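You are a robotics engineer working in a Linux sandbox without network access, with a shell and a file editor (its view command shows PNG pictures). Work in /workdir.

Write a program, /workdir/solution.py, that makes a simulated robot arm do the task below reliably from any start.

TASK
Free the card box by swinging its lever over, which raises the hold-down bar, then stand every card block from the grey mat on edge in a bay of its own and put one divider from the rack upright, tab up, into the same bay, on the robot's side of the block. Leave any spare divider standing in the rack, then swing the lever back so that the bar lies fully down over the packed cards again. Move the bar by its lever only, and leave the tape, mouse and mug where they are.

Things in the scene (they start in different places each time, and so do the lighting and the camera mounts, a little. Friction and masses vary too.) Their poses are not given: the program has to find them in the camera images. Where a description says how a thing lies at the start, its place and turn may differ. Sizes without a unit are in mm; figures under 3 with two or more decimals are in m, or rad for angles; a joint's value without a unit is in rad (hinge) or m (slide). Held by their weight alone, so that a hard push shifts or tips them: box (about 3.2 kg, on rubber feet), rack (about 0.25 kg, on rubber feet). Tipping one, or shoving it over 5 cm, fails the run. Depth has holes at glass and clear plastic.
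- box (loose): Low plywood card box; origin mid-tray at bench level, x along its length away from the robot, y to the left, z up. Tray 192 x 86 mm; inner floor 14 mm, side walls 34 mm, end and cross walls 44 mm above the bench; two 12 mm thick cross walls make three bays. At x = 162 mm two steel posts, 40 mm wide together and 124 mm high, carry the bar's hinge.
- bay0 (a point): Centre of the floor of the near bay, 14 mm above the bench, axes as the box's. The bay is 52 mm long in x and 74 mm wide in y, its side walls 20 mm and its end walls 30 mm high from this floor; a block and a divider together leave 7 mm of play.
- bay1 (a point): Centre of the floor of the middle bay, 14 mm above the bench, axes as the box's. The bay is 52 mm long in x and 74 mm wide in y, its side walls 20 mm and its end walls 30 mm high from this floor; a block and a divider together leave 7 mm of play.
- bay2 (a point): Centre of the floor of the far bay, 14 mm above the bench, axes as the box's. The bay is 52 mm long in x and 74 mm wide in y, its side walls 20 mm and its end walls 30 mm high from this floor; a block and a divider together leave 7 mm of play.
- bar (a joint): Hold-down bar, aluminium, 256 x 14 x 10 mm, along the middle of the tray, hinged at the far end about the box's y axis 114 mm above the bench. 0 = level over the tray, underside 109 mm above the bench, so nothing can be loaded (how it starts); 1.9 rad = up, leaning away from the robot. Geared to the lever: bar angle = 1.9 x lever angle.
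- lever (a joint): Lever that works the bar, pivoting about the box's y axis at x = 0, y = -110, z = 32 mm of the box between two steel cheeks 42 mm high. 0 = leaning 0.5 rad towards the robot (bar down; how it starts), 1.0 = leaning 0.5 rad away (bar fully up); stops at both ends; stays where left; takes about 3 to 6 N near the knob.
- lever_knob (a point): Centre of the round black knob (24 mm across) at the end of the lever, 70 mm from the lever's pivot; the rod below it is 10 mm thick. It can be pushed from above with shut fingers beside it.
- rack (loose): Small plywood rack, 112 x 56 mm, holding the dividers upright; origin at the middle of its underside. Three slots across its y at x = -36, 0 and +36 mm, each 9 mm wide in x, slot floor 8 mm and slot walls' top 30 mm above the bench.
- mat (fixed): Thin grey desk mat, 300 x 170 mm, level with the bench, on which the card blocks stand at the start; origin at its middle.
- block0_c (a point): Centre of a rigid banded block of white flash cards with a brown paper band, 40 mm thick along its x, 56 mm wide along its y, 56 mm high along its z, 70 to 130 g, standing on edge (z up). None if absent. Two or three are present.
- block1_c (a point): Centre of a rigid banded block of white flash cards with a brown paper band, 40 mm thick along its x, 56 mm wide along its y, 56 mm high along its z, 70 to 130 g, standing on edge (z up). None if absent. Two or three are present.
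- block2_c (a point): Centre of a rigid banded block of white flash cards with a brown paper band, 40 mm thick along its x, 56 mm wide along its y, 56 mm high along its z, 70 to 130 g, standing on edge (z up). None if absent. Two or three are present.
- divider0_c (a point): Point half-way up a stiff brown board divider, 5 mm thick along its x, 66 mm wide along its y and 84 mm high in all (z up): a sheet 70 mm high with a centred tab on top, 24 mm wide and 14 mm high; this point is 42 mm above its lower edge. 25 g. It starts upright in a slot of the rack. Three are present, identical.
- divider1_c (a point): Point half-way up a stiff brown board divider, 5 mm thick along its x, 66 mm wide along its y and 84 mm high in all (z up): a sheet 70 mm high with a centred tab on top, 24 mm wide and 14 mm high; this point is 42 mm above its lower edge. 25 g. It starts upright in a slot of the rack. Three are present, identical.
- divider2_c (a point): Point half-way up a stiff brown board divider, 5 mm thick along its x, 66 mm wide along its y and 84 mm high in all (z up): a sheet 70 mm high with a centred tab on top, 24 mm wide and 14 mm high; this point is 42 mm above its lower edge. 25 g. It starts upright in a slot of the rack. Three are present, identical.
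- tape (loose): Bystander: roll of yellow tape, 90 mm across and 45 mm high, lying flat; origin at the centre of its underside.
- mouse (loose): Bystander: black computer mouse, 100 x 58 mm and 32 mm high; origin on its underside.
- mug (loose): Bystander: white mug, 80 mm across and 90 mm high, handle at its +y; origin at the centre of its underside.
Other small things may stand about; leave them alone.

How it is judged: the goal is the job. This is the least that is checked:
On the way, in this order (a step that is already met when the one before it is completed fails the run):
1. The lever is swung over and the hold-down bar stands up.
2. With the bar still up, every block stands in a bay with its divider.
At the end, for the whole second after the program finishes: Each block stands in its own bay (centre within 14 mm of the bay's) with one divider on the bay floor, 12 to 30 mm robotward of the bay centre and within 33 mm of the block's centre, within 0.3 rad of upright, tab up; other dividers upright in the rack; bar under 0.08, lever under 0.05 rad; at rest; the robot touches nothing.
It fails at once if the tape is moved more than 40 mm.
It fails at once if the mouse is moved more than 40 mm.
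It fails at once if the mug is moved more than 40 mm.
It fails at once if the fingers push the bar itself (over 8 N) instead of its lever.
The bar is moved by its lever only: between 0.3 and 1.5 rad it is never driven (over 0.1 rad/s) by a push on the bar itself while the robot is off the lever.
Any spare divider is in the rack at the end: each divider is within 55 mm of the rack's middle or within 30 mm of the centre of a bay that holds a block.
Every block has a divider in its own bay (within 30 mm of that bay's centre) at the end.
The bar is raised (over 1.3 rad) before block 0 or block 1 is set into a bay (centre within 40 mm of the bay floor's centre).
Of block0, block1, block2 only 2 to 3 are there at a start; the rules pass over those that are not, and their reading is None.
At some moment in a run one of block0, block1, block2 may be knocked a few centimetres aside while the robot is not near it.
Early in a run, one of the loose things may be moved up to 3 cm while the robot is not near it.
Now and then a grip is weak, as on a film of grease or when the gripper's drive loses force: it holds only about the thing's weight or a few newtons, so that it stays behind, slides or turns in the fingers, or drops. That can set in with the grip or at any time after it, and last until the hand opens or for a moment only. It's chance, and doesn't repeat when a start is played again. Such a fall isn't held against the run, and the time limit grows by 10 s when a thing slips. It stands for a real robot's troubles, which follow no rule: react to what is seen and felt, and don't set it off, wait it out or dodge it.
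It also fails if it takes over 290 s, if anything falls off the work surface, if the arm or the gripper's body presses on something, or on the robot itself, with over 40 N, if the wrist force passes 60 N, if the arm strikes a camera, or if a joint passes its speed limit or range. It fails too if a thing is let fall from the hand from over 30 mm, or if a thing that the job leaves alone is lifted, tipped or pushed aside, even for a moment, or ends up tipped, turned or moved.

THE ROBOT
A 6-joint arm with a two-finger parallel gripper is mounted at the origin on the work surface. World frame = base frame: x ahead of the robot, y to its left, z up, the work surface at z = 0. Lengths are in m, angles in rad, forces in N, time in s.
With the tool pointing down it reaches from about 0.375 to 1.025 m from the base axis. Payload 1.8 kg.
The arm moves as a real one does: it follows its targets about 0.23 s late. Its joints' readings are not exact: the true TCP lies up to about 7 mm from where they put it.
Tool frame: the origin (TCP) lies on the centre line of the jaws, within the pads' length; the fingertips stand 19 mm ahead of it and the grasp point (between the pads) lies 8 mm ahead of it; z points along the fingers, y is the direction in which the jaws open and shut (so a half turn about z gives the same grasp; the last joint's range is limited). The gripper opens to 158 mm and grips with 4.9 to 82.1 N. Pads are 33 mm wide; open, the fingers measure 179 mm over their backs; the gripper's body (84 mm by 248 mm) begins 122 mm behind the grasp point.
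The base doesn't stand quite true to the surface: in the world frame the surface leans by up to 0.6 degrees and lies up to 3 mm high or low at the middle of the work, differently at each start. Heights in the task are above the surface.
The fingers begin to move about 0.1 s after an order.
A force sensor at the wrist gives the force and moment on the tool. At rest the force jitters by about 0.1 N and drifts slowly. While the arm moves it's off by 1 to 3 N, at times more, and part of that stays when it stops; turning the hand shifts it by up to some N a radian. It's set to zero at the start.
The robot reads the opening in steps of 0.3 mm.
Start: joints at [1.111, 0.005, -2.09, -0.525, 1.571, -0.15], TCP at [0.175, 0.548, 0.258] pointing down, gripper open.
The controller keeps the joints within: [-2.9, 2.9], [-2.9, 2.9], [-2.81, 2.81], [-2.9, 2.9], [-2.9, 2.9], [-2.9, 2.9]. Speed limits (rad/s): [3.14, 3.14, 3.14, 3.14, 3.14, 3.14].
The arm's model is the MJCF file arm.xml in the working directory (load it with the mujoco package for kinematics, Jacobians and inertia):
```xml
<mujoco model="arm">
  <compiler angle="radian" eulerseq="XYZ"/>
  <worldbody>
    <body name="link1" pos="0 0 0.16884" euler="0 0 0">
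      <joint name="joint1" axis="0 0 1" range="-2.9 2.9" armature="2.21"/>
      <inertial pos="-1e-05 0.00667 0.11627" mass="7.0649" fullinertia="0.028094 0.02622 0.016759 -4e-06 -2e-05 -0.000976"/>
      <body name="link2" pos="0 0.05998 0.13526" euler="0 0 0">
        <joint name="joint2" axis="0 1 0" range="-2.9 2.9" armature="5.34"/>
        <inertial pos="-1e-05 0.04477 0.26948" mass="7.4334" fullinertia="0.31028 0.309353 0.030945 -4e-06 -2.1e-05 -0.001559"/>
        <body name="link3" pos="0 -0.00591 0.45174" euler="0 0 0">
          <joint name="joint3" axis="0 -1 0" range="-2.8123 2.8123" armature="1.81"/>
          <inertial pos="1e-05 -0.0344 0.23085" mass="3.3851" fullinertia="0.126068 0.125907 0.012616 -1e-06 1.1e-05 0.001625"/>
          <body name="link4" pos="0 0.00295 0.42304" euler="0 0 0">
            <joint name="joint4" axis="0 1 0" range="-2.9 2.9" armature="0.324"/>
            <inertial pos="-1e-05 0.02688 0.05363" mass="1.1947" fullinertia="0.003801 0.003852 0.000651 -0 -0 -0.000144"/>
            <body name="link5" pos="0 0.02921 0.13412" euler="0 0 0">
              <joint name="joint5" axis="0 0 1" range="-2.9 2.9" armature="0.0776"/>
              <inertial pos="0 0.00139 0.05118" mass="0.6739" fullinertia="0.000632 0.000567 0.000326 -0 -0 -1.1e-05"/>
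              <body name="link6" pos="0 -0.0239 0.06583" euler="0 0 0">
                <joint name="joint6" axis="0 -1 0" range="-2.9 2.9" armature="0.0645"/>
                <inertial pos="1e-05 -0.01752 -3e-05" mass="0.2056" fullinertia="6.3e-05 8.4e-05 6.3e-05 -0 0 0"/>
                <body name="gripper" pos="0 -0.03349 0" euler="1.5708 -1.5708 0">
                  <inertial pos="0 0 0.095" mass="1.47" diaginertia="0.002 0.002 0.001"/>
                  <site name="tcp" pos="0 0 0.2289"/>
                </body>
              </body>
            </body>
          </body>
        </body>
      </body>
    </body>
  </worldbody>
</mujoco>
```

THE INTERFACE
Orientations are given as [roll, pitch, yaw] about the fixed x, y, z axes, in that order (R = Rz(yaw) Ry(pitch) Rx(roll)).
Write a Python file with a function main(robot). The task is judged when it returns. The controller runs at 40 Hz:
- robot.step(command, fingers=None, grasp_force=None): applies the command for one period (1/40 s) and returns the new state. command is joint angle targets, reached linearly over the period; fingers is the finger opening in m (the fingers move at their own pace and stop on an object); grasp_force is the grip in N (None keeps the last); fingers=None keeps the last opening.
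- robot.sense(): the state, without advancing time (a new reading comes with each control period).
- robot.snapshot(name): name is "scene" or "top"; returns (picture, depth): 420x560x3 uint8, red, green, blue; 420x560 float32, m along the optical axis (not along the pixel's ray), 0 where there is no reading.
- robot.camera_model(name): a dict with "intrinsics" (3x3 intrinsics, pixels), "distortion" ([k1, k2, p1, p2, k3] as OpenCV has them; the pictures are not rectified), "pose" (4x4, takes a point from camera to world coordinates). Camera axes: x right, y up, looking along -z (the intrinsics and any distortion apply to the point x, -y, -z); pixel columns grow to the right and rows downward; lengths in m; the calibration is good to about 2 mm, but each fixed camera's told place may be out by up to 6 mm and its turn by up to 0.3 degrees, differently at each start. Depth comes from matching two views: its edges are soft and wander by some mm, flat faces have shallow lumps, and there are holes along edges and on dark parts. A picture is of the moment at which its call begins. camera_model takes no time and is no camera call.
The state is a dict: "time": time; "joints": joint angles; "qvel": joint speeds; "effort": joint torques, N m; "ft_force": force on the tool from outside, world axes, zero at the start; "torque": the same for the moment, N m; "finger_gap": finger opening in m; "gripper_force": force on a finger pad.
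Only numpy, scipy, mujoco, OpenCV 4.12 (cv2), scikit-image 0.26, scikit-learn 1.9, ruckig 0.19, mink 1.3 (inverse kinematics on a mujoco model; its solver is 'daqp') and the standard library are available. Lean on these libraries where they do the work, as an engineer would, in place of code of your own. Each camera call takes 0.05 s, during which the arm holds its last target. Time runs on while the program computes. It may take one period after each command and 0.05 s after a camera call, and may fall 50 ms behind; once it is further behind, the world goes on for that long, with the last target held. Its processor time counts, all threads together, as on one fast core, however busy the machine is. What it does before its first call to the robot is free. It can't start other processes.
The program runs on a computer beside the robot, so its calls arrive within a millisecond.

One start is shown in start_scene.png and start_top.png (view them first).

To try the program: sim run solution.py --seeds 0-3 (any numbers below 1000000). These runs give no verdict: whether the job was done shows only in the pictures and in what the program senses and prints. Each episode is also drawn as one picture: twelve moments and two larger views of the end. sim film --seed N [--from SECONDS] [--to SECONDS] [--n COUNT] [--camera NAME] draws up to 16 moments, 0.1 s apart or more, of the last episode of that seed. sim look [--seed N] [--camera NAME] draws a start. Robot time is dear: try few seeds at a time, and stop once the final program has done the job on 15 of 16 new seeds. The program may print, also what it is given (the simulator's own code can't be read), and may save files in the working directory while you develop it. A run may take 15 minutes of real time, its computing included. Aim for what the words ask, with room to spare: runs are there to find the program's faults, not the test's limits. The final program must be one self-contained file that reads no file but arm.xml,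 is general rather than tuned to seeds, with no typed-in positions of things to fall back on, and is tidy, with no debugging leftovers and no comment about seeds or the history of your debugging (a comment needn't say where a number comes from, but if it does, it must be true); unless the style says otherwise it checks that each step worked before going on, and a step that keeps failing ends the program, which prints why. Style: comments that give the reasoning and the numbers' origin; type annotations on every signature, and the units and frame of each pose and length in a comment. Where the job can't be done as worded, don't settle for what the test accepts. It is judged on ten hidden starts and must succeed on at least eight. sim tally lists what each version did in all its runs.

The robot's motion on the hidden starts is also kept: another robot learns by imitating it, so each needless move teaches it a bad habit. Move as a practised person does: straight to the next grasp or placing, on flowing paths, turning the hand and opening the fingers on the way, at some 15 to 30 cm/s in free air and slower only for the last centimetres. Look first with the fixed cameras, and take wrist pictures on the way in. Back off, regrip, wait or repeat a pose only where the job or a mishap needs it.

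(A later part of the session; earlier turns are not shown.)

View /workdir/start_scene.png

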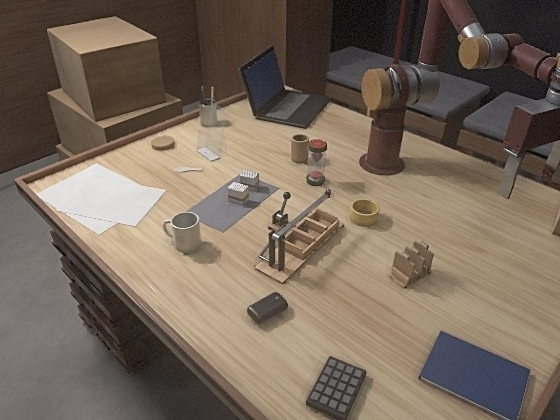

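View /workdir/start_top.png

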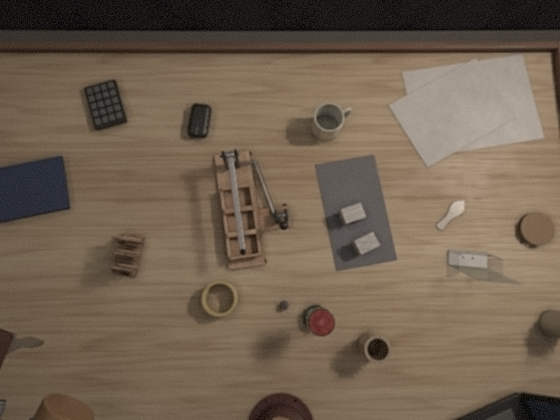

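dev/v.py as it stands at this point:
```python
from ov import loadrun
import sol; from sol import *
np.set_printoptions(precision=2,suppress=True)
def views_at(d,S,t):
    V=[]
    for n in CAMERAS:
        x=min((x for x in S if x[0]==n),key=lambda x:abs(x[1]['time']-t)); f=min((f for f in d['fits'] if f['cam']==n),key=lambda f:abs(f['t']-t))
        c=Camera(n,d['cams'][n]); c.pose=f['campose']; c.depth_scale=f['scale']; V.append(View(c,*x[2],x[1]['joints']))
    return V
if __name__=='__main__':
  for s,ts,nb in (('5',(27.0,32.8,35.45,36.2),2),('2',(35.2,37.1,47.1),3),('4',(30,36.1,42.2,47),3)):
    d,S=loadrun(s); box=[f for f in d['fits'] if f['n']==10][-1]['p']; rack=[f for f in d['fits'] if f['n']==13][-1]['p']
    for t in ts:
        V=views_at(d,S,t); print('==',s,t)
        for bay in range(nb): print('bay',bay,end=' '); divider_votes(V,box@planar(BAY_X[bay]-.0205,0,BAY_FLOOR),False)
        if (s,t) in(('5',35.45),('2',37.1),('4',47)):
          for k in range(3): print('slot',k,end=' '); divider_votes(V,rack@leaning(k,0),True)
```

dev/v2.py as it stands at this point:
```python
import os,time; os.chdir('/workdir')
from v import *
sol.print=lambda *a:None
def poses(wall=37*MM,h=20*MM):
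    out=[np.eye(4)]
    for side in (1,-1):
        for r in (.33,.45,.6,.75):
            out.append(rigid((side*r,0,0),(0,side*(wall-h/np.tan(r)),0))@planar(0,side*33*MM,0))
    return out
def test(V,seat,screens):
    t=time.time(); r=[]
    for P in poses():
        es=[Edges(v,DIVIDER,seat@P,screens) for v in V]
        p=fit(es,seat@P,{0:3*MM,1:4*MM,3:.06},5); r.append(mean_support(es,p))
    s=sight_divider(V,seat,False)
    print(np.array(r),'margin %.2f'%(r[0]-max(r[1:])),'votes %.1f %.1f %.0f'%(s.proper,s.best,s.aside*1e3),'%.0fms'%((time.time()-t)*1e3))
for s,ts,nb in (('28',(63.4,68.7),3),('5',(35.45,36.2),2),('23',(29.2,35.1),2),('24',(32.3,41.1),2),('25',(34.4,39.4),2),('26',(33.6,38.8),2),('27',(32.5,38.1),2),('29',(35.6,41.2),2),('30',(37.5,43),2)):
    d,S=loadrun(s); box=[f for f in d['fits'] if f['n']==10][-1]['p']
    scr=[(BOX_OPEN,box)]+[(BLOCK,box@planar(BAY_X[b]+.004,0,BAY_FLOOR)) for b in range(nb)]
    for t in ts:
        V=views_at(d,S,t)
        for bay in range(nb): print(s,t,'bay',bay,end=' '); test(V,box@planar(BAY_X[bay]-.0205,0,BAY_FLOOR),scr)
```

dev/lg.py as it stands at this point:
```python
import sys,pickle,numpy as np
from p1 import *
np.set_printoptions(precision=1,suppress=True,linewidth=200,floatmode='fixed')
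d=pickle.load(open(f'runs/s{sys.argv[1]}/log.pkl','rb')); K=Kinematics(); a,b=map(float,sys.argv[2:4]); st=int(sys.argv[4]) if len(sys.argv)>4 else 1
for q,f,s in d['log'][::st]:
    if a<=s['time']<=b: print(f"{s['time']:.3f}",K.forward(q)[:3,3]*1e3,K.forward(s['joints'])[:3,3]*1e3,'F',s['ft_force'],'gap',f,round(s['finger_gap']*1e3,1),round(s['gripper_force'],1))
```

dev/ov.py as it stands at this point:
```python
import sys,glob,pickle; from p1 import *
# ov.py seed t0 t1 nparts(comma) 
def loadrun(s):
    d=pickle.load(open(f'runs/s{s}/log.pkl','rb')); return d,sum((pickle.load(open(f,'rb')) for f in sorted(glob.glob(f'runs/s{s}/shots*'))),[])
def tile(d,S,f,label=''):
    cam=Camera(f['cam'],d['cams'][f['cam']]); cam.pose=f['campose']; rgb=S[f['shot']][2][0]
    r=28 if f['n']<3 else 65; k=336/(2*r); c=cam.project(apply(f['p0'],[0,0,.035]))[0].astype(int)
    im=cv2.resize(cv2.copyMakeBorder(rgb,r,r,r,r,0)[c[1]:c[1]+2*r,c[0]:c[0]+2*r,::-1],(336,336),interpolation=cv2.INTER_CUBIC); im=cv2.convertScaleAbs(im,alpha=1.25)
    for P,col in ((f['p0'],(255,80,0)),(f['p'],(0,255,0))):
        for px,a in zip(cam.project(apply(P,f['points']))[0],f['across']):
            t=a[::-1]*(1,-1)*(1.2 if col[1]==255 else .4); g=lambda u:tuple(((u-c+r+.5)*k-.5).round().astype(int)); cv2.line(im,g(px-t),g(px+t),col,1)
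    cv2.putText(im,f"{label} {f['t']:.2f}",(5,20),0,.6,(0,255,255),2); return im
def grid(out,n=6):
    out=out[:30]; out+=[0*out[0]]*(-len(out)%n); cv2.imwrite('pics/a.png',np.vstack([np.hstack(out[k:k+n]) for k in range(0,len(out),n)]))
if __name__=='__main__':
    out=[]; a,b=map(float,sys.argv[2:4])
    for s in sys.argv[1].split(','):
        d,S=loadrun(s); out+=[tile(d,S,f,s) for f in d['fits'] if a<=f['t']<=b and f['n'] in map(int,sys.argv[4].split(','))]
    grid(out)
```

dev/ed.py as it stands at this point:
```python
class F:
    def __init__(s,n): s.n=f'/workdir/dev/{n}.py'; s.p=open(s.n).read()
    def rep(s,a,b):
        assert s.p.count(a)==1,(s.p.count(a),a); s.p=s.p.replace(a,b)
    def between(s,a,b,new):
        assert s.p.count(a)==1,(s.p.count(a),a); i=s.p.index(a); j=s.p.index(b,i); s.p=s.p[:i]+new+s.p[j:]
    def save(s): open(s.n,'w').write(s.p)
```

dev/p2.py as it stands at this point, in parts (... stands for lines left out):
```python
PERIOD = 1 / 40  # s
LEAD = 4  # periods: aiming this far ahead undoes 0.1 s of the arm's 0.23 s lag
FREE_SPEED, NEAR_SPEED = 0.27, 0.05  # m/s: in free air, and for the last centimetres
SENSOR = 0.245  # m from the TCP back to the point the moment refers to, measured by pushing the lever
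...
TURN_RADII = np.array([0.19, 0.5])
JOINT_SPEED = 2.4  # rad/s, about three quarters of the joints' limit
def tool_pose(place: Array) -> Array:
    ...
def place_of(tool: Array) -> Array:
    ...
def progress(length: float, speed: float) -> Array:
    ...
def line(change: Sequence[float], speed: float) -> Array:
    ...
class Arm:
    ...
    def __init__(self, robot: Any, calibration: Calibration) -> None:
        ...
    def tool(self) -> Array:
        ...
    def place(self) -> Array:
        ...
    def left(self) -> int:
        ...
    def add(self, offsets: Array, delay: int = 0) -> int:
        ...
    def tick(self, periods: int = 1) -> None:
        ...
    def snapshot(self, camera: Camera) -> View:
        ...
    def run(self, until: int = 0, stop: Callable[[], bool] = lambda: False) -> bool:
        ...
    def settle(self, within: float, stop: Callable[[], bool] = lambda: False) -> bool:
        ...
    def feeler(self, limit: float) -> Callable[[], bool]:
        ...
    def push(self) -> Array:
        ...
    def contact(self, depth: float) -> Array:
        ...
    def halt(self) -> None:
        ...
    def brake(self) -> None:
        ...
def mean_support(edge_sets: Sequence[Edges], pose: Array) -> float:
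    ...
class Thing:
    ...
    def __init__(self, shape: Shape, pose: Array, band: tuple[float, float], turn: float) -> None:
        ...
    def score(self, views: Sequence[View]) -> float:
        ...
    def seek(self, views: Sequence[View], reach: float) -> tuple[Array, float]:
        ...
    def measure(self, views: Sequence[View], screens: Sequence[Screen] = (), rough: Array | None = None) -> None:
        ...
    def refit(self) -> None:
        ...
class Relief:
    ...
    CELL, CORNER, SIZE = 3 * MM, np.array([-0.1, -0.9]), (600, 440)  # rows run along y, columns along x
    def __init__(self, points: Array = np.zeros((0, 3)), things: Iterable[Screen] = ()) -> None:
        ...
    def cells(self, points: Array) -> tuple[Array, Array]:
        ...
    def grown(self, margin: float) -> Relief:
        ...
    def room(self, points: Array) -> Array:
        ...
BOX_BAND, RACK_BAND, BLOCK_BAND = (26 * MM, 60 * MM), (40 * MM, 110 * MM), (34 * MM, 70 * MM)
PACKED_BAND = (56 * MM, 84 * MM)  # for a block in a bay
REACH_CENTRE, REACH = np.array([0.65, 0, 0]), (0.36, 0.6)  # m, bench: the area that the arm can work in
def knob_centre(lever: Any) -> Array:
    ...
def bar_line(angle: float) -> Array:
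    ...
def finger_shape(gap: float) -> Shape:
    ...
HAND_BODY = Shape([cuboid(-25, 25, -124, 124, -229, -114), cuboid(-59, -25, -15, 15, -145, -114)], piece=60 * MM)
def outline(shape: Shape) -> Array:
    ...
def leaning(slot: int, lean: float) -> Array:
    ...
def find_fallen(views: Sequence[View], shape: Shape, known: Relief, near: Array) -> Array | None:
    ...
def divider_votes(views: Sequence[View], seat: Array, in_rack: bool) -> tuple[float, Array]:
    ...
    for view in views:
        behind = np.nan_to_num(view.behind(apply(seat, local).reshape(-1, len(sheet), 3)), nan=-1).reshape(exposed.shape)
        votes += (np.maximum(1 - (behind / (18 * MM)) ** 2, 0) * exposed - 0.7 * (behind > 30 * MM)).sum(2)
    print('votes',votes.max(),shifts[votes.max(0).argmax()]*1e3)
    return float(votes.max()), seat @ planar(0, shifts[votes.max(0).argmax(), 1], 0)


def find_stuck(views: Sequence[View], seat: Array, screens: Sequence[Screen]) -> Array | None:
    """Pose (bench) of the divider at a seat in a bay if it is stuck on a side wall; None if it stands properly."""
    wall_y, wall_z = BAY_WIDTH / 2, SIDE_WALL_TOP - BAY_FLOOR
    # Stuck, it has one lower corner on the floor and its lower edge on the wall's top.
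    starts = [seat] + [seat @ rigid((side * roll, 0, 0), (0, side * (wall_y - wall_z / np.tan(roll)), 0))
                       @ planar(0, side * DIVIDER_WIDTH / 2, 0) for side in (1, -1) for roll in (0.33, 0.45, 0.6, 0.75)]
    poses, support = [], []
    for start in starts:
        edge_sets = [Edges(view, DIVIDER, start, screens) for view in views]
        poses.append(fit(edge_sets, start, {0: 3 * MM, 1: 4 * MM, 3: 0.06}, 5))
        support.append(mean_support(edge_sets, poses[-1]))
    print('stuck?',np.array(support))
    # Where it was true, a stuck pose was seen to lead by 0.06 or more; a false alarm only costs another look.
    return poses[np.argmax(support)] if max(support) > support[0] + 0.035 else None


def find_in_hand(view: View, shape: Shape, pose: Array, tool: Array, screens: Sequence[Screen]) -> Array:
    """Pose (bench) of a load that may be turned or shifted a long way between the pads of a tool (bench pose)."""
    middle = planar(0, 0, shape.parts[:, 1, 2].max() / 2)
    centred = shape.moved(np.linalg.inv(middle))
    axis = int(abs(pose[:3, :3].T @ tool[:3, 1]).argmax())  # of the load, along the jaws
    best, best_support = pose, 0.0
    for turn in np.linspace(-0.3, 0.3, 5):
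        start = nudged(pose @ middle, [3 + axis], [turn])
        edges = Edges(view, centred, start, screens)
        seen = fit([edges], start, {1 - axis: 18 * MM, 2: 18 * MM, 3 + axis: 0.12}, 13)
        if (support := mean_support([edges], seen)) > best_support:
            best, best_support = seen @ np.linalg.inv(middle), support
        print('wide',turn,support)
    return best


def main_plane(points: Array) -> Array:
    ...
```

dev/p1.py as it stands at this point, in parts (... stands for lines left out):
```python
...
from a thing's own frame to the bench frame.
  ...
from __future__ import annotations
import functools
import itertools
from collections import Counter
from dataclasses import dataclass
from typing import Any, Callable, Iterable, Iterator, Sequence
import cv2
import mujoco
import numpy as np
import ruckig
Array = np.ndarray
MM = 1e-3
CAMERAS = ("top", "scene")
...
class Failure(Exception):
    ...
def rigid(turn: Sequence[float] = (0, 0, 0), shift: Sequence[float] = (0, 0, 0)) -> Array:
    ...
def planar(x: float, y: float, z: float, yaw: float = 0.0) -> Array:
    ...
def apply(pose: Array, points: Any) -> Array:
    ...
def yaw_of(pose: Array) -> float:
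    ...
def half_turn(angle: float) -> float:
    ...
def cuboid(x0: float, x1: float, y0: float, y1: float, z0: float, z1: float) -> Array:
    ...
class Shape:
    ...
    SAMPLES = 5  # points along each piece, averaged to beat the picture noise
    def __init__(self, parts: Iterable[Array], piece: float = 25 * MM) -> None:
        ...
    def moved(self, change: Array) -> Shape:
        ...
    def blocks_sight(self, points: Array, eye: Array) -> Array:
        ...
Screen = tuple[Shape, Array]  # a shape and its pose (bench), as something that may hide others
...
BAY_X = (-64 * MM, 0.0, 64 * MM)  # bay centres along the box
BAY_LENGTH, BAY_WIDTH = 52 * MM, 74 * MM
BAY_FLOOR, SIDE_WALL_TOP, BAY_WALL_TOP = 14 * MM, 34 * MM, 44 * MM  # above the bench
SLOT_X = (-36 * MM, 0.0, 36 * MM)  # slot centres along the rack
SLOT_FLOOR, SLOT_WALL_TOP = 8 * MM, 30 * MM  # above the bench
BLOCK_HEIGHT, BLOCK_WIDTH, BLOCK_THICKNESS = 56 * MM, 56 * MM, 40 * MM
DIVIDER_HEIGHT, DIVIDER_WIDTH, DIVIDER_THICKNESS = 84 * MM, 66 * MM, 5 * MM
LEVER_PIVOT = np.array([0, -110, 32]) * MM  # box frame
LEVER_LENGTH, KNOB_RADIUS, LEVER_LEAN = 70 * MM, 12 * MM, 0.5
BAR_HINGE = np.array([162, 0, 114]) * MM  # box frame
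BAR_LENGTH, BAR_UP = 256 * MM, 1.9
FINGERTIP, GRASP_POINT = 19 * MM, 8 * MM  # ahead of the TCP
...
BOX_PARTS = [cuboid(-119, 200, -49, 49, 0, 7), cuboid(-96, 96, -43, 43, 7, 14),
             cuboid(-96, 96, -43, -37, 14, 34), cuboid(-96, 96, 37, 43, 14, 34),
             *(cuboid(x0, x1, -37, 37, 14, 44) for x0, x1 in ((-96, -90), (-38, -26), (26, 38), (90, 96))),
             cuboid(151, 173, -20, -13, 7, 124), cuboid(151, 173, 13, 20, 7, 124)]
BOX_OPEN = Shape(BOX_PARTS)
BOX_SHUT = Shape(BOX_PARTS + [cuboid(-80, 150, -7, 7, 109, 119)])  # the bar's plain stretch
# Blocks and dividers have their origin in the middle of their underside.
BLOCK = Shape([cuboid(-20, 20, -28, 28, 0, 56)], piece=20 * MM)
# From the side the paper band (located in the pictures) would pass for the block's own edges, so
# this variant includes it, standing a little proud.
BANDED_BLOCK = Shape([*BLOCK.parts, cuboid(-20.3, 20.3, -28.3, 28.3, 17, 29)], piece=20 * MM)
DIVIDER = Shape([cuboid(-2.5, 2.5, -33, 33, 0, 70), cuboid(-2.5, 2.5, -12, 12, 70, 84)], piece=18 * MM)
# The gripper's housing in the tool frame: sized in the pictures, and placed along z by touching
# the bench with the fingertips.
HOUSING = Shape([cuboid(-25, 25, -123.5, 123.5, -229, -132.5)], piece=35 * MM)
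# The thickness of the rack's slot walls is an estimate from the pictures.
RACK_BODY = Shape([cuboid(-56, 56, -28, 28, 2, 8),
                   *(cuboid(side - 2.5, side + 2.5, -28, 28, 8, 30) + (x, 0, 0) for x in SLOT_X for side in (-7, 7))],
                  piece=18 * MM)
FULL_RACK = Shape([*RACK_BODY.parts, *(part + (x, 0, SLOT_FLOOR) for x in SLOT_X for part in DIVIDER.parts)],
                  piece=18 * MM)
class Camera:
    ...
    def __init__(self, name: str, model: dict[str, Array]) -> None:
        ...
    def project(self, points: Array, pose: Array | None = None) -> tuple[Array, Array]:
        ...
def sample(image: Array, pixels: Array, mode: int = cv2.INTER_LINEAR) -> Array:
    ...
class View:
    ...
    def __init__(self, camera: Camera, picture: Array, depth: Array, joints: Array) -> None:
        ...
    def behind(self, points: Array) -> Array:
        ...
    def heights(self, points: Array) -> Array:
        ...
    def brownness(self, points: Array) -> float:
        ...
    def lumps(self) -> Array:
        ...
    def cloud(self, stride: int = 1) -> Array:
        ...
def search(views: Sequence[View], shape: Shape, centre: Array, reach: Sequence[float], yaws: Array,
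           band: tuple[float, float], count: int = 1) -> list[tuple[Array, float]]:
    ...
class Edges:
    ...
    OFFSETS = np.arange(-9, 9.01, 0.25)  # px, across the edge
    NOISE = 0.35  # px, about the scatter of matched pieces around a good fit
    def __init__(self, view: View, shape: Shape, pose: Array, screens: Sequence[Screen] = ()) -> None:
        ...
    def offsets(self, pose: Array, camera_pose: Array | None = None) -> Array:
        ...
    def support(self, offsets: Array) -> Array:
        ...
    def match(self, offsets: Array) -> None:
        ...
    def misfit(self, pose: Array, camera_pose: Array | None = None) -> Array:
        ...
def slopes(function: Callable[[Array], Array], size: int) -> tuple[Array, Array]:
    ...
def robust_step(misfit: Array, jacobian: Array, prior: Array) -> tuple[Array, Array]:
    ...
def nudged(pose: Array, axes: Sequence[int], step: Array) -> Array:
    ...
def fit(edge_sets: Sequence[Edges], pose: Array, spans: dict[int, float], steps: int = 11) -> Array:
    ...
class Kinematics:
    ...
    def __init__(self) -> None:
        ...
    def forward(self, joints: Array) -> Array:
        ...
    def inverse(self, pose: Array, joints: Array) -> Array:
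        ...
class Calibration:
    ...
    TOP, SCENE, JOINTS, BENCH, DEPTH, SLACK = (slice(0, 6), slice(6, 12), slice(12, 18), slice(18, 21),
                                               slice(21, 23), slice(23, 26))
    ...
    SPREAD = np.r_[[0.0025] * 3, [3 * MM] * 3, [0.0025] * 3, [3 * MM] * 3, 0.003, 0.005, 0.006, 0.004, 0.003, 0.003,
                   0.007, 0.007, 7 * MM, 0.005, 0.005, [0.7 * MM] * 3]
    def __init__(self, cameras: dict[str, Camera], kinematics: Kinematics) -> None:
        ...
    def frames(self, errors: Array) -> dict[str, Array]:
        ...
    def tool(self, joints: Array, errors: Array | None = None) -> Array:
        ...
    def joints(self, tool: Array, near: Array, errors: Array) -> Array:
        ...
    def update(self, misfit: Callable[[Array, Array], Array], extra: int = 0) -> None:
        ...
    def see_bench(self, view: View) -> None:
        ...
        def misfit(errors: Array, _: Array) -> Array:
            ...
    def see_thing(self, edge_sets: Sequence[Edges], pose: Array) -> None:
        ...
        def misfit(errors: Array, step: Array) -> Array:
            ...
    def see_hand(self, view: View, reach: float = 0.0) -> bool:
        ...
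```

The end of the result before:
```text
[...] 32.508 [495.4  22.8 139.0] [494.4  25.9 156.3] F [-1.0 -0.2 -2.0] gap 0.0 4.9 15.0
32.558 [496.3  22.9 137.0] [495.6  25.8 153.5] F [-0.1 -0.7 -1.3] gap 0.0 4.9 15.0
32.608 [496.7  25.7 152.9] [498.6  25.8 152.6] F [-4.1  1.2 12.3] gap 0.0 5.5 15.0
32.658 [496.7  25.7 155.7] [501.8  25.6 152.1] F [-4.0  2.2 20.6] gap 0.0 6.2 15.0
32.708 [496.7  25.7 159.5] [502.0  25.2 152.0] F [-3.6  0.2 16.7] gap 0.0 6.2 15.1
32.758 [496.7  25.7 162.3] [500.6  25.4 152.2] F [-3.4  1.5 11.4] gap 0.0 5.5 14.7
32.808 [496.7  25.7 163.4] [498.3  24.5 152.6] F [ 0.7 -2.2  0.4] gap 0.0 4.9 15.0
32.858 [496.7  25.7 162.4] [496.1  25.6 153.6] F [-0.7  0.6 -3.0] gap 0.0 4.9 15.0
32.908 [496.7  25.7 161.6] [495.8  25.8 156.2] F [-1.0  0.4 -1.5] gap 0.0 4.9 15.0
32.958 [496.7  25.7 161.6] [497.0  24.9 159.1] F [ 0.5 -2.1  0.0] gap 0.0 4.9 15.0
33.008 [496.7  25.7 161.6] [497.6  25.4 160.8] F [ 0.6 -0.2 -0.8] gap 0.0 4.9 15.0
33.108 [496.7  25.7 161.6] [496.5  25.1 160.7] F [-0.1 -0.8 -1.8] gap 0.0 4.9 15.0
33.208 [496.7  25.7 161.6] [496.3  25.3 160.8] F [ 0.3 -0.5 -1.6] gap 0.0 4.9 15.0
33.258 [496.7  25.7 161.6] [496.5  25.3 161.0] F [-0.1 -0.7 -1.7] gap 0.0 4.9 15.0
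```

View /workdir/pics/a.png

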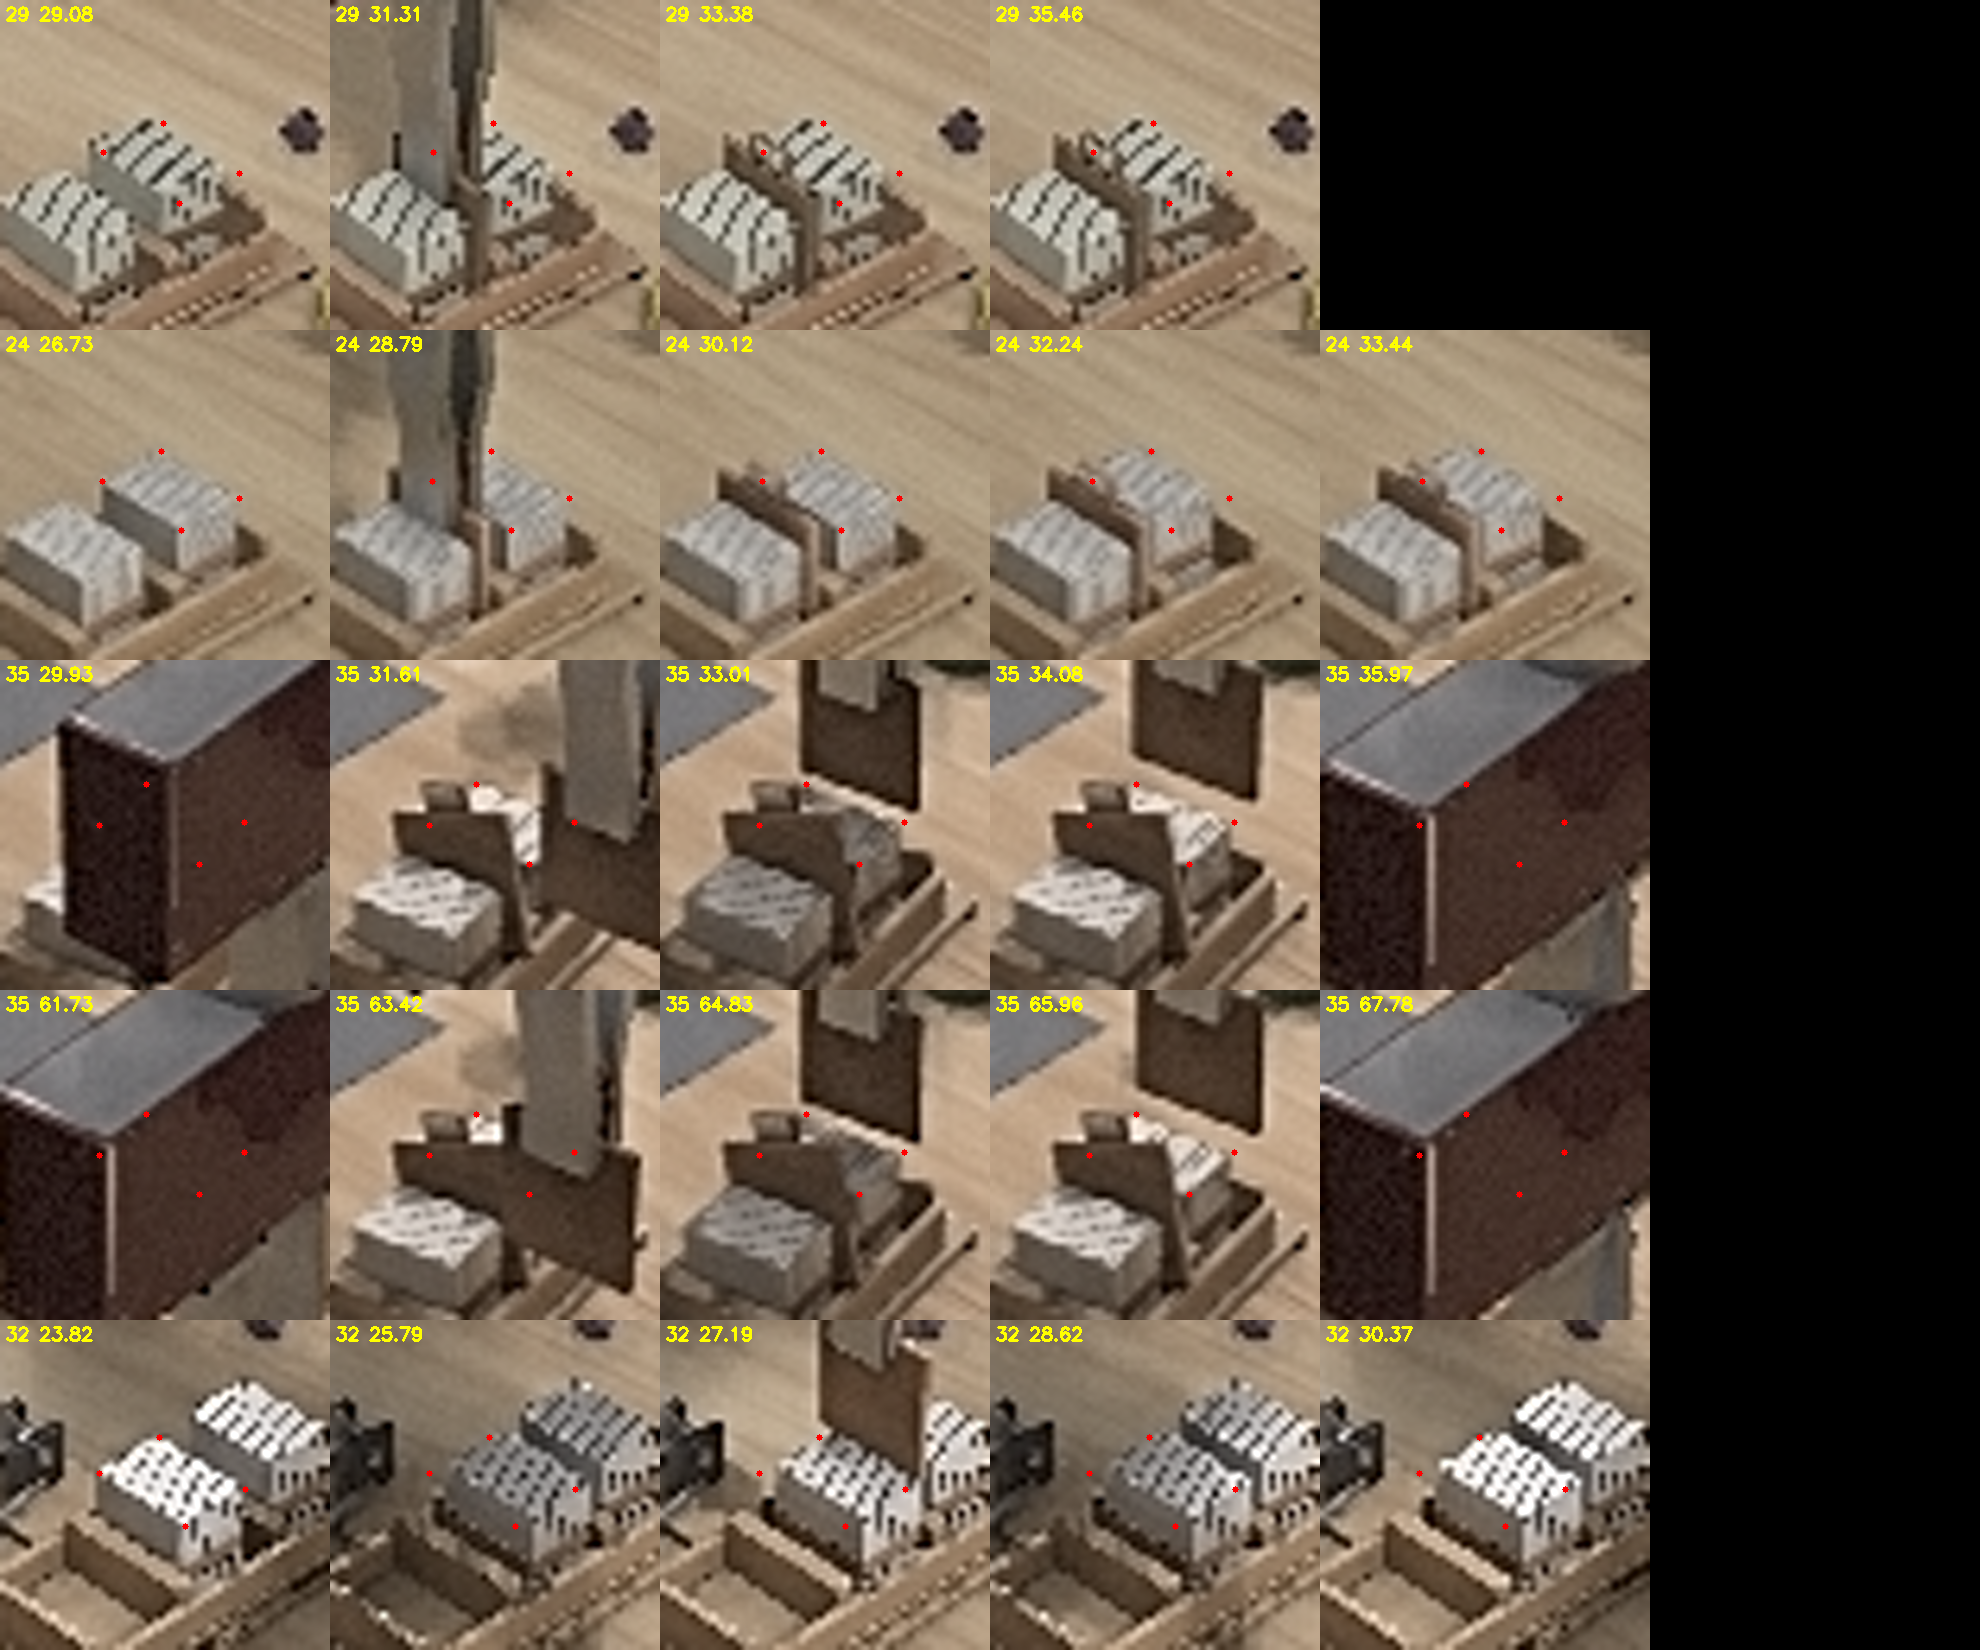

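```bash
cd /workdir/dev; cp ../solution.py sol.py; cat > v2.py <<'E'
import os,time; os.chdir('/workdir')
from v import *
sol.print=lambda *a:None
def poses(wall=37*MM,h=20*MM):
    return [np.eye(4)]+[rigid((side*r,0,0),(0,side*(wall-h/np.tan(r)),0))@planar(0,side*33*MM,0) for side in (1,-1) for r in (.32,.38,.46,.56,.7)]
TOP=Shape([cuboid(-2.5,2.5,-33,33,0,70),cuboid(-2.5,2.5,-12,12,70,84)],piece=12*MM)
keep=(TOP.points[:,:,2].mean(1)>.035)&(TOP.points[:,:,0].mean(1)>0); TOP.points=TOP.points[keep]
sheet=np.array([(0,y,z) for y in np.arange(-30,31,4) for z in np.arange(3,68,4)]+[(0,y,z) for y in (-9,-3,3,9) for z in (73,77,81)])*MM
def test(V,seat,screens):
    r=[];dv=[]
    for P in poses():
        es=[Edges(V[1],TOP,seat@P,screens)]
        p=fit(es,seat@P,{0:4*MM,1:3*MM,3:.04},7); r.append(mean_support(es,p))
        L=apply(P,sheet); ex=(abs(L[:,1])>41*MM)&(L[:,2]>30*MM)
        x=[]
        for v in V:
            b=v.behind(apply(seat,L[ex])[None])[0] if ex.any() else np.zeros(0)
            x.append(((abs(b)<15*MM).sum()-(b>25*MM).sum())/(len(b)+3))
        dv.append(x)
    dv=np.array(dv)[1:]
    print('edge %.2f %.2f margin %5.2f'%(r[0],max(r[1:]),r[0]-max(r[1:])),np.argmax(r),'depth',dv.max(0),dv.argmax(0)+1)
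for s,ts,nb,bays in (('35',(27.3,30,43.3,50.2,61.8,76.1,80.3,83.6),2,[1]),('5',(35.45,36.2),2,[0,1]),('28',(55.7,61.1),3,[1,2]),('23',(35.1,),2,[0,1]),('24',(32.3,41.1),2,[1]),('25',(45.5,46.6),2,[0,1]),('26',(38.8,),2,[0,1]),('29',(41.2,),2,[0,1]),('30',(32.2,35.3,41),2,[1]),('33',(55.7,),3,[0,1,2]),('34',(58,),2,[0,1]),('31',(50.3,),3,[0,1,2])):
    d,S=loadrun(s); box=[f for f in d['fits'] if f['n']==10][-1]['p']
    scr=[(BOX_OPEN,box)]+[(BLOCK,box@planar(BAY_X[b]+.004,0,BAY_FLOOR)) for b in range(nb)]
    for t in ts:
        V=views_at(d,S,t)
        for bay in bays: print(s,t,'bay',bay,end=' '); test(V,box@planar(BAY_X[bay]-.0205,0,BAY_FLOOR),scr)
E
python v2.py
```

```text
35 27.3 bay 1 edge 0.45 0.46 margin -0.01 2 depth [0.   0.25] [2 2]
35 30 bay 1 edge 0.18 0.28 margin -0.10 8 depth [0. 0.] [2 1]
35 43.3 bay 1 edge 0.29 0.47 margin -0.19 1 depth [0.   0.25] [2 2]
35 50.2 bay 1 edge 0.29 0.46 margin -0.17 1 depth [0.   0.25] [2 2]
35 61.8 bay 1 edge 0.00 0.00 margin  0.00 0 depth [0. 0.] [2 1]
35 76.1 bay 1 edge 0.00 0.00 margin  0.00 0 depth [0. 0.] [2 1]
35 80.3 bay 1 edge 0.29 0.51 margin -0.22 2 depth [0.   0.25] [2 2]
35 83.6 bay 1 edge 0.44 0.51 margin -0.07 1 depth [0.   0.25] [1 2]
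5 35.45 bay 0 edge 0.32 0.40 margin -0.08 1 depth [0.08 0.83] [ 9 10]
5 35.45 bay 1 edge 0.52 0.42 margin  0.10 0 depth [0.  0.5] [2 3]
5 36.2 bay 0 edge 0.29 0.48 margin -0.19 1 depth [0.   0.69] [1 8]
5 36.2 bay 1 edge 0.53 0.46 margin  0.08 0 depth [0.   0.38] [1 3]
28 55.7 bay 1 edge 0.43 0.41 margin  0.02 0 depth [0.25 0.25] [2 2]
28 55.7 bay 2 edge 0.51 0.46 margin  0.05 0 depth [0. 0.] [2 2]
28 61.1 bay 1 edge 0.41 0.41 margin -0.00 6 depth [0.   0.25] [1 2]
28 61.1 bay 2 edge 0.51 0.46 margin  0.05 0 depth [0.08 0.25] [4 2]
23 35.1 bay 0 edge 0.54 0.48 margin  0.06 0 depth [0.   0.25] [1 2]
23 35.1 bay 1 edge 0.45 0.42 margin  0.03 0 depth [0.   0.25] [1 2]
24 32.3 bay 1 edge 0.46 0.40 margin  0.06 0 depth [0.25 0.25] [7 2]
24 41.1 bay 1 edge 0.46 0.40 margin  0.05 0 depth [0.   0.25] [1 2]
25 45.5 bay 0 edge 0.44 0.45 margin -0.02 6 depth [0.   0.19] [1 8]
25 45.5 bay 1 edge 0.50 0.43 margin  0.07 0 depth [0.   0.25] [1 2]
25 46.6 bay 0 edge 0.42 0.43 margin -0.00 6 depth [-0.25  0.19] [1 8]
25 46.6 bay 1 edge 0.44 0.37 margin  0.07 0 depth [0.   0.25] [2 2]
26 38.8 bay 0 edge 0.64 0.49 margin  0.15 0 depth [0. 0.] [1 2]
26 38.8 bay 1 edge 0.51 0.50 margin  0.02 0 depth [0. 0.] [1 2]
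29 41.2 bay 0 edge 0.58 0.45 margin  0.13 0 depth [0.   0.06] [1 8]
29 41.2 bay 1 edge 0.49 0.43 margin  0.05 0 depth [0.   0.25] [1 2]
30 32.2 bay 1 edge 0.58 0.51 margin  0.07 0 depth [0.   0.25] [1 2]
30 35.3 bay 1 edge 0.54 0.45 margin  0.09 0 depth [0. 0.] [2 2]
30 41 bay 1 edge 0.49 0.48 margin  0.01 0 depth [0. 0.] [1 2]
33 55.7 bay 0 edge 0.58 0.43 margin  0.15 0 depth [0.   0.44] [1 8]
33 55.7 bay 1 edge 0.53 0.41 margin  0.12 0 depth [0.25 0.25] [2 2]
33 55.7 bay 2 edge 0.53 0.47 margin  0.06 0 depth [0.   0.25] [1 2]
34 58 bay 0 edge 0.44 0.49 margin -0.05 2 depth [0. 0.] [1 6]
34 58 bay 1 edge 0.44 0.34 margin  0.11 0 depth [0.   0.25] [1 2]
31 50.3 bay 0 edge 0.61 0.46 margin  0.14 0 depth [0. 0.] [1 2]
31 50.3 bay 1 edge 0.53 0.47 margin  0.07 0 depth [0. 0.] [1 2]
31 50.3 bay 2 edge 0.47 0.48 margin -0.01 1 depth [0. 0.] [1 2]
```

```bash
cd /workdir; python dev/lg.py 35 81.6 83.1 3; python - <<'E'
import sys; sys.path.insert(0,'dev')
from ov import *
d,S=loadrun('35'); print([f for f in d['fits'] if f['n']==10][-1]['p'][:3,3])
F=[f for f in d['fits'] if 80.4<f['t']<80.5 and f['n']==2]; out=[tile(d,S,f) for f in F[:4]]
for f in F[:4]: print(f['p'][:3,3]*1e3,f['p'][:3,2])
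grid(out)
E
sim film --seed 35 --from 82.2 --to 83 --n 4 --camera scene
```

View /workdir/pics/a.png

```text
81.708 [546.6  -3.1 175.8] [531.6 -67.9 181.3] F [ 0.9  1.3 -1.2] gap 0.026000000000000002 26.0 0.0
81.833 [552.4  20.2 173.7] [538.2 -34.9 177.5] F [ 1.7  1.6 -1.9] gap 0.026000000000000002 26.0 0.0
81.908 [555.0  30.4 167.9] [543.2 -16.9 176.6] F [ 1.4 -2.0 -0.2] gap 0.026000000000000002 26.0 0.0
81.983 [556.1  34.5 158.9] [547.9   0.9 175.0] F [-0.7  0.2 -0.5] gap 0.026000000000000002 26.0 0.0
82.058 [555.9  33.7 152.1] [551.7  14.2 171.2] F [ 1.1  0.9 -0.8] gap 0.026000000000000002 26.0 0.0
82.133 [555.5  32.0 149.6] [553.5  23.1 164.8] F [ 0.9  0.7 -1.3] gap 0.026000000000000002 26.0 0.0
82.208 [555.5  31.9 146.9] [555.4  27.2 159.1] F [ 0.2  0.5 -1.7] gap 0.026000000000000002 26.0 0.0
82.283 [555.5  31.9 142.9] [557.8  28.8 156.1] F [ 0.6 -0.3 -0.2] gap 0.026000000000000002 26.0 0.0
82.358 [555.5  31.9 139.1] [558.0  29.8 152.3] F [ 0.2 -0.5 -0.2] gap 0.026000000000000002 26.0 0.0
82.433 [555.5  31.9 135.4] [556.9  30.3 147.4] F [-0.5 -0.9  0.0] gap 0.026000000000000002 26.0 0.0
82.508 [555.5  31.9 131.6] [556.4  30.8 143.1] F [ 0.6 -0.6 -1.9] gap 0.026000000000000002 26.0 0.0
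82.583 [555.6  31.9 127.9] [556.3  31.1 139.2] F [ 0.0  0.1 -1.4] gap 0.026000000000000002 26.0 0.0
82.658 [555.6  31.9 124.1] [556.1  31.4 135.2] F [ 0.2 -0.6 -1.4] gap 0.026000000000000002 26.0 0.0
82.733 [555.6  31.9 120.3] [556.0  31.5 131.3] F [ 0.2 -0.5 -0.9] gap 0.026000000000000002 26.0 0.0
82.808 [555.6  31.9 116.6] [556.4  31.3 128.0] F [-2.7 -0.5  6.1] gap 0.026000000000000002 26.0 4.4
82.883 [557.3  31.2 127.8] [560.0  31.2 127.7] F [-3.5 -0.1 15.6] gap 0.026000000000000002 26.0 8.3
82.958 [557.3  31.2 130.7] [561.4  31.0 127.5] F [-2.0 -0.3 16.7] gap 0.026000000000000002 26.0 8.6
83.033 [557.3  31.2 134.6] [560.9  31.2 127.3] F [-1.6 -0.0 15.7] gap 0.026000000000000002 26.0 8.0
[0.57260419 0.03899636 0.        ]
[546.15214327  35.26676575  14.        ] [ 0.00852977 -0.0467351   0.9988709 ]
[546.15214327  35.26676575  14.        ] [ 0.00852977 -0.0467351   0.9988709 ]
[548.59446463  45.23020804  24.85405885] [ 0.03639259 -0.1993972   0.97924274]
[548.59446463  45.23020804  24.85405885] [ 0.03639259 -0.1993972   0.97924274]
picture: /workdir/pics/part_3_35.png
```

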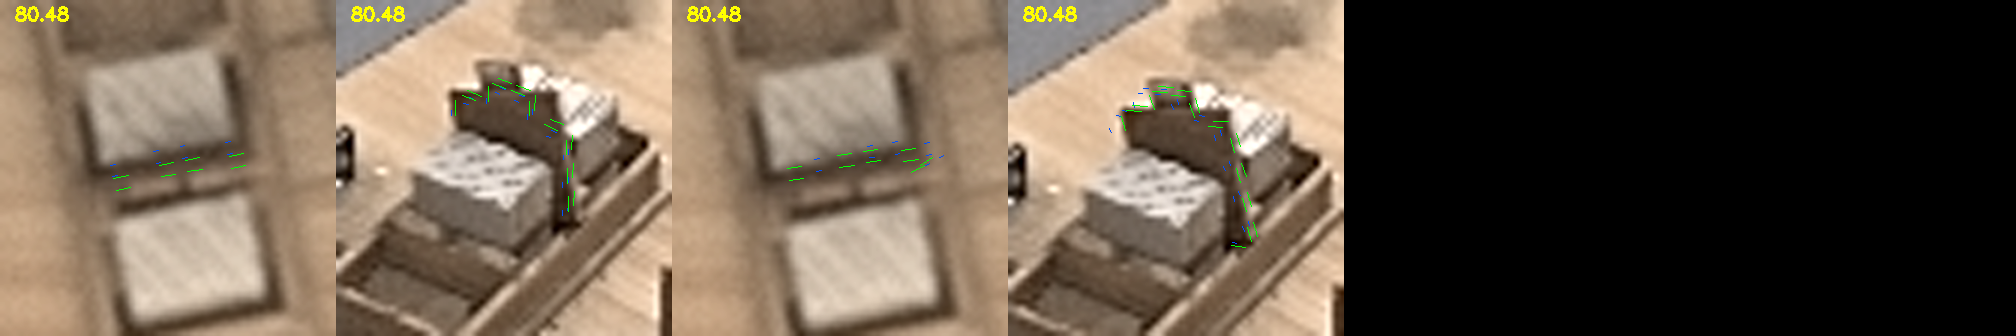

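```bash
cd /workdir/dev; python - <<'E'
from ed import F
f=F('p2')
f.between("def find_stuck(","def find_in_hand(",'''def find_stuck(views: Sequence[View], seat: Array, screens: Sequence[Screen]) -> Array | None:
    """Pose (bench) of the divider at a seat in a bay if it is stuck on a side wall; None if it stands properly."""
    wall_y, wall_z = BAY_WIDTH / 2, SIDE_WALL_TOP - BAY_FLOOR
    # Stuck, it has one lower corner on the floor and its lower edge on that wall's top.
    rolled = [rigid((side * roll, 0, 0), (0, side * (wall_y - wall_z / np.tan(roll)), 0)) @ planar(0, side * DIVIDER_WIDTH / 2, 0)
              for side in (1, -1) for roll in (0.32, 0.38, 0.46, 0.56, 0.7)]
    pivot = planar(0, 0, BAY_WALL_TOP - BAY_FLOOR)  # it may also lean out over the near wall
    found = []
    for placings, leans in (([np.eye(4)], (0, -0.08, -0.16)), (rolled, (0, -0.1, -0.2, -0.3))):
        fits = []
        for placing, lean in itertools.product(placings, leans):
            start = seat @ pivot @ rigid((0, lean, 0)) @ np.linalg.inv(pivot) @ placing
            edge_sets = [Edges(view, DIVIDER_TOP, start, screens) for view in views]
            pose = fit(edge_sets, start, {0: 3 * MM, 1: 3 * MM, 3: 0.04}, 5)
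            fits.append((mean_support(edge_sets, pose), pose))
        found.append(max(fits, key=lambda pair: pair[0]))
    (proper, _), (stuck, pose) = found
    print('stuck?',proper,stuck,apply(np.linalg.inv(seat)@pose,(0,0,.084))*1e3)
    return pose if stuck > proper + 0.04 else None


''')
f.save()
f=F('p1')
f.rep("# The gripper's housing in","DIVIDER_TOP = Shape([cuboid(-2.5, 2.5, -33, 33, 30, 70), DIVIDER.parts[1]], piece=12 * MM)  # what shows above the walls\n# The gripper's housing in")
f.save()
E
cat p1.py p2.py p3.py > sol.py; cat > v2.py <<'E'
import os,time; os.chdir('/workdir')
from v import *
for s,ts,nb,bays in (('35',(43.3,50.2,80.3),2,[1]),('5',(35.45,36.2),2,[0,1]),('28',(55.7,),3,[1,2]),('24',(32.3,),2,[1]),('25',(40.3,),2,[1]),('26',(33.5,),2,[1]),('29',(35.5,41.2),2,[1]),('30',(35.3,),2,[1]),('33',(50.7,),3,[1,2]),('34',(53,58),2,[1]),('31',(45.1,),3,[1,2]),('23',(35.1,),2,[0]),('34',(58,),2,[0])):
    d,S=loadrun(s); box=[f for f in d['fits'] if f['n']==10][-1]['p']
    scr=[(BOX_OPEN,box)]+[(BLOCK,box@planar(BAY_X[b]+.004,0,BAY_FLOOR)) for b in range(nb)]
    for t in ts:
        V=views_at(d,S,t)
        for bay in bays:
          for W in (V,V[1:]): print(s,t,'bay',bay,len(W),end=' '); find_stuck(W,box@planar(BAY_X[bay]-.0205,0,BAY_FLOOR),scr)
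E
python v2.py | sed -E 's/([0-9]\.[0-9]{2})[0-9]+/\1/g' | paste - -
```

```text
35 43.3 bay 1 2 stuck? 0.48 0.64 [-13.82 -15.45  89.55]	35 43.3 bay 1 1 stuck? 0.47 0.70 [-13.02 -13.86  90.49]
35 50.2 bay 1 2 stuck? 0.50 0.60 [-14.55 -16.24  89.14]	35 50.2 bay 1 1 stuck? 0.47 0.64 [-12.41 -14.81  90.05]
35 80.3 bay 1 2 stuck? 0.49 0.63 [-14.15 -15.77  89.37]	35 80.3 bay 1 1 stuck? 0.46 0.70 [-12.75 -13.91  90.55]
5 35.45 bay 0 2 stuck? 0.32 0.39 [  4.47 -22.73  88.66]	5 35.45 bay 0 1 stuck? 0.32 0.39 [  4.47 -22.73  88.66]
5 35.45 bay 1 2 stuck? 0.59 0.51 [-18.05 -19.96  79.97]	5 35.45 bay 1 1 stuck? 0.60 0.51 [-17.02 -19.34  80.68]
5 36.2 bay 0 2 stuck? 0.35 0.42 [  1.84 -27.76  86.84]	5 36.2 bay 0 1 stuck? 0.32 0.42 [  3.41 -26.02  87.43]
5 36.2 bay 1 2 stuck? 0.60 0.51 [-12.43 -14.86  85.08]	5 36.2 bay 1 1 stuck? 0.61 0.51 [-16.66 -19.11  80.89]
28 55.7 bay 1 2 stuck? 0.52 0.50 [  0.6  -18.5   83.08]	28 55.7 bay 1 1 stuck? 0.44 0.43 [-1.61  8.29 92.22]
28 55.7 bay 2 2 stuck? 0.58 0.53 [ -1.74 -26.07  87.61]	28 55.7 bay 2 1 stuck? 0.53 0.50 [ 2.2   7.48 92.57]
24 32.3 bay 1 2 stuck? 0.53 0.49 [-0.03 15.19 86.12]	24 32.3 bay 1 1 stuck? 0.50 0.42 [  4.51 -17.49  84.92]
25 40.3 bay 1 2 stuck? 0.56 0.49 [ -0.97 -12.32  89.51]	25 40.3 bay 1 1 stuck? 0.54 0.41 [ -0.15 -16.94  84.37]
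26 33.5 bay 1 2 stuck? 0.65 0.56 [ -4.6  -15.49  87.52]	26 33.5 bay 1 1 stuck? 0.70 0.55 [ -3.61 -22.26  88.79]
29 35.5 bay 1 2 stuck? 0.54 0.50 [ -7.75 -13.78  89.69]	29 35.5 bay 1 1 stuck? 0.55 0.48 [ -5.51 -11.1   90.99]
29 41.2 bay 1 2 stuck? 0.55 0.49 [-7.42 14.28 86.05]	29 41.2 bay 1 1 stuck? 0.57 0.47 [-5.86 14.77 85.91]
30 35.3 bay 1 2 stuck? 0.57 0.47 [ -1.64 -12.94  88.62]	30 35.3 bay 1 1 stuck? 0.60 0.47 [-13.64  19.68  86.28]
33 50.7 bay 1 2 stuck? 0.57 0.53 [ -1.98 -17.1   84.33]	33 50.7 bay 1 1 stuck? 0.56 0.46 [ -3.95 -10.26  89.39]
33 50.7 bay 2 2 stuck? 0.55 0.51 [-5.91 17.85 86.11]	33 50.7 bay 2 1 stuck? 0.59 0.50 [-13.63 -14.98  86.35]
34 53 bay 1 2 stuck? 0.51 0.47 [-5.8  14.45 87.94]	34 53 bay 1 1 stuck? 0.40 0.32 [ -1.7  -12.44  92.1 ]
34 58 bay 1 2 stuck? 0.49 0.45 [ 1.91 19.7  81.94]	34 58 bay 1 1 stuck? 0.50 0.38 [-1.28 19.8  89.63]
31 45.1 bay 1 2 stuck? 0.53 0.46 [-10.97  10.59  89.25]	31 45.1 bay 1 1 stuck? 0.57 0.45 [ 5.71 -8.62 91.11]
31 45.1 bay 2 2 stuck? 0.48 0.47 [  4.79 -14.42  91.37]	31 45.1 bay 2 1 stuck? 0.45 0.48 [  4.87 -14.39  91.39]
23 35.1 bay 0 2 stuck? 0.59 0.45 [  0.13 -12.92  90.5 ]	23 35.1 bay 0 1 stuck? 0.61 0.47 [  3.18 -16.84  84.47]
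34 58 bay 0 2 stuck? 0.51 0.49 [  1.97 -10.8   90.04]	34 58 bay 0 1 stuck? 0.54 0.55 [ -2.76 -12.11  89.43]
```

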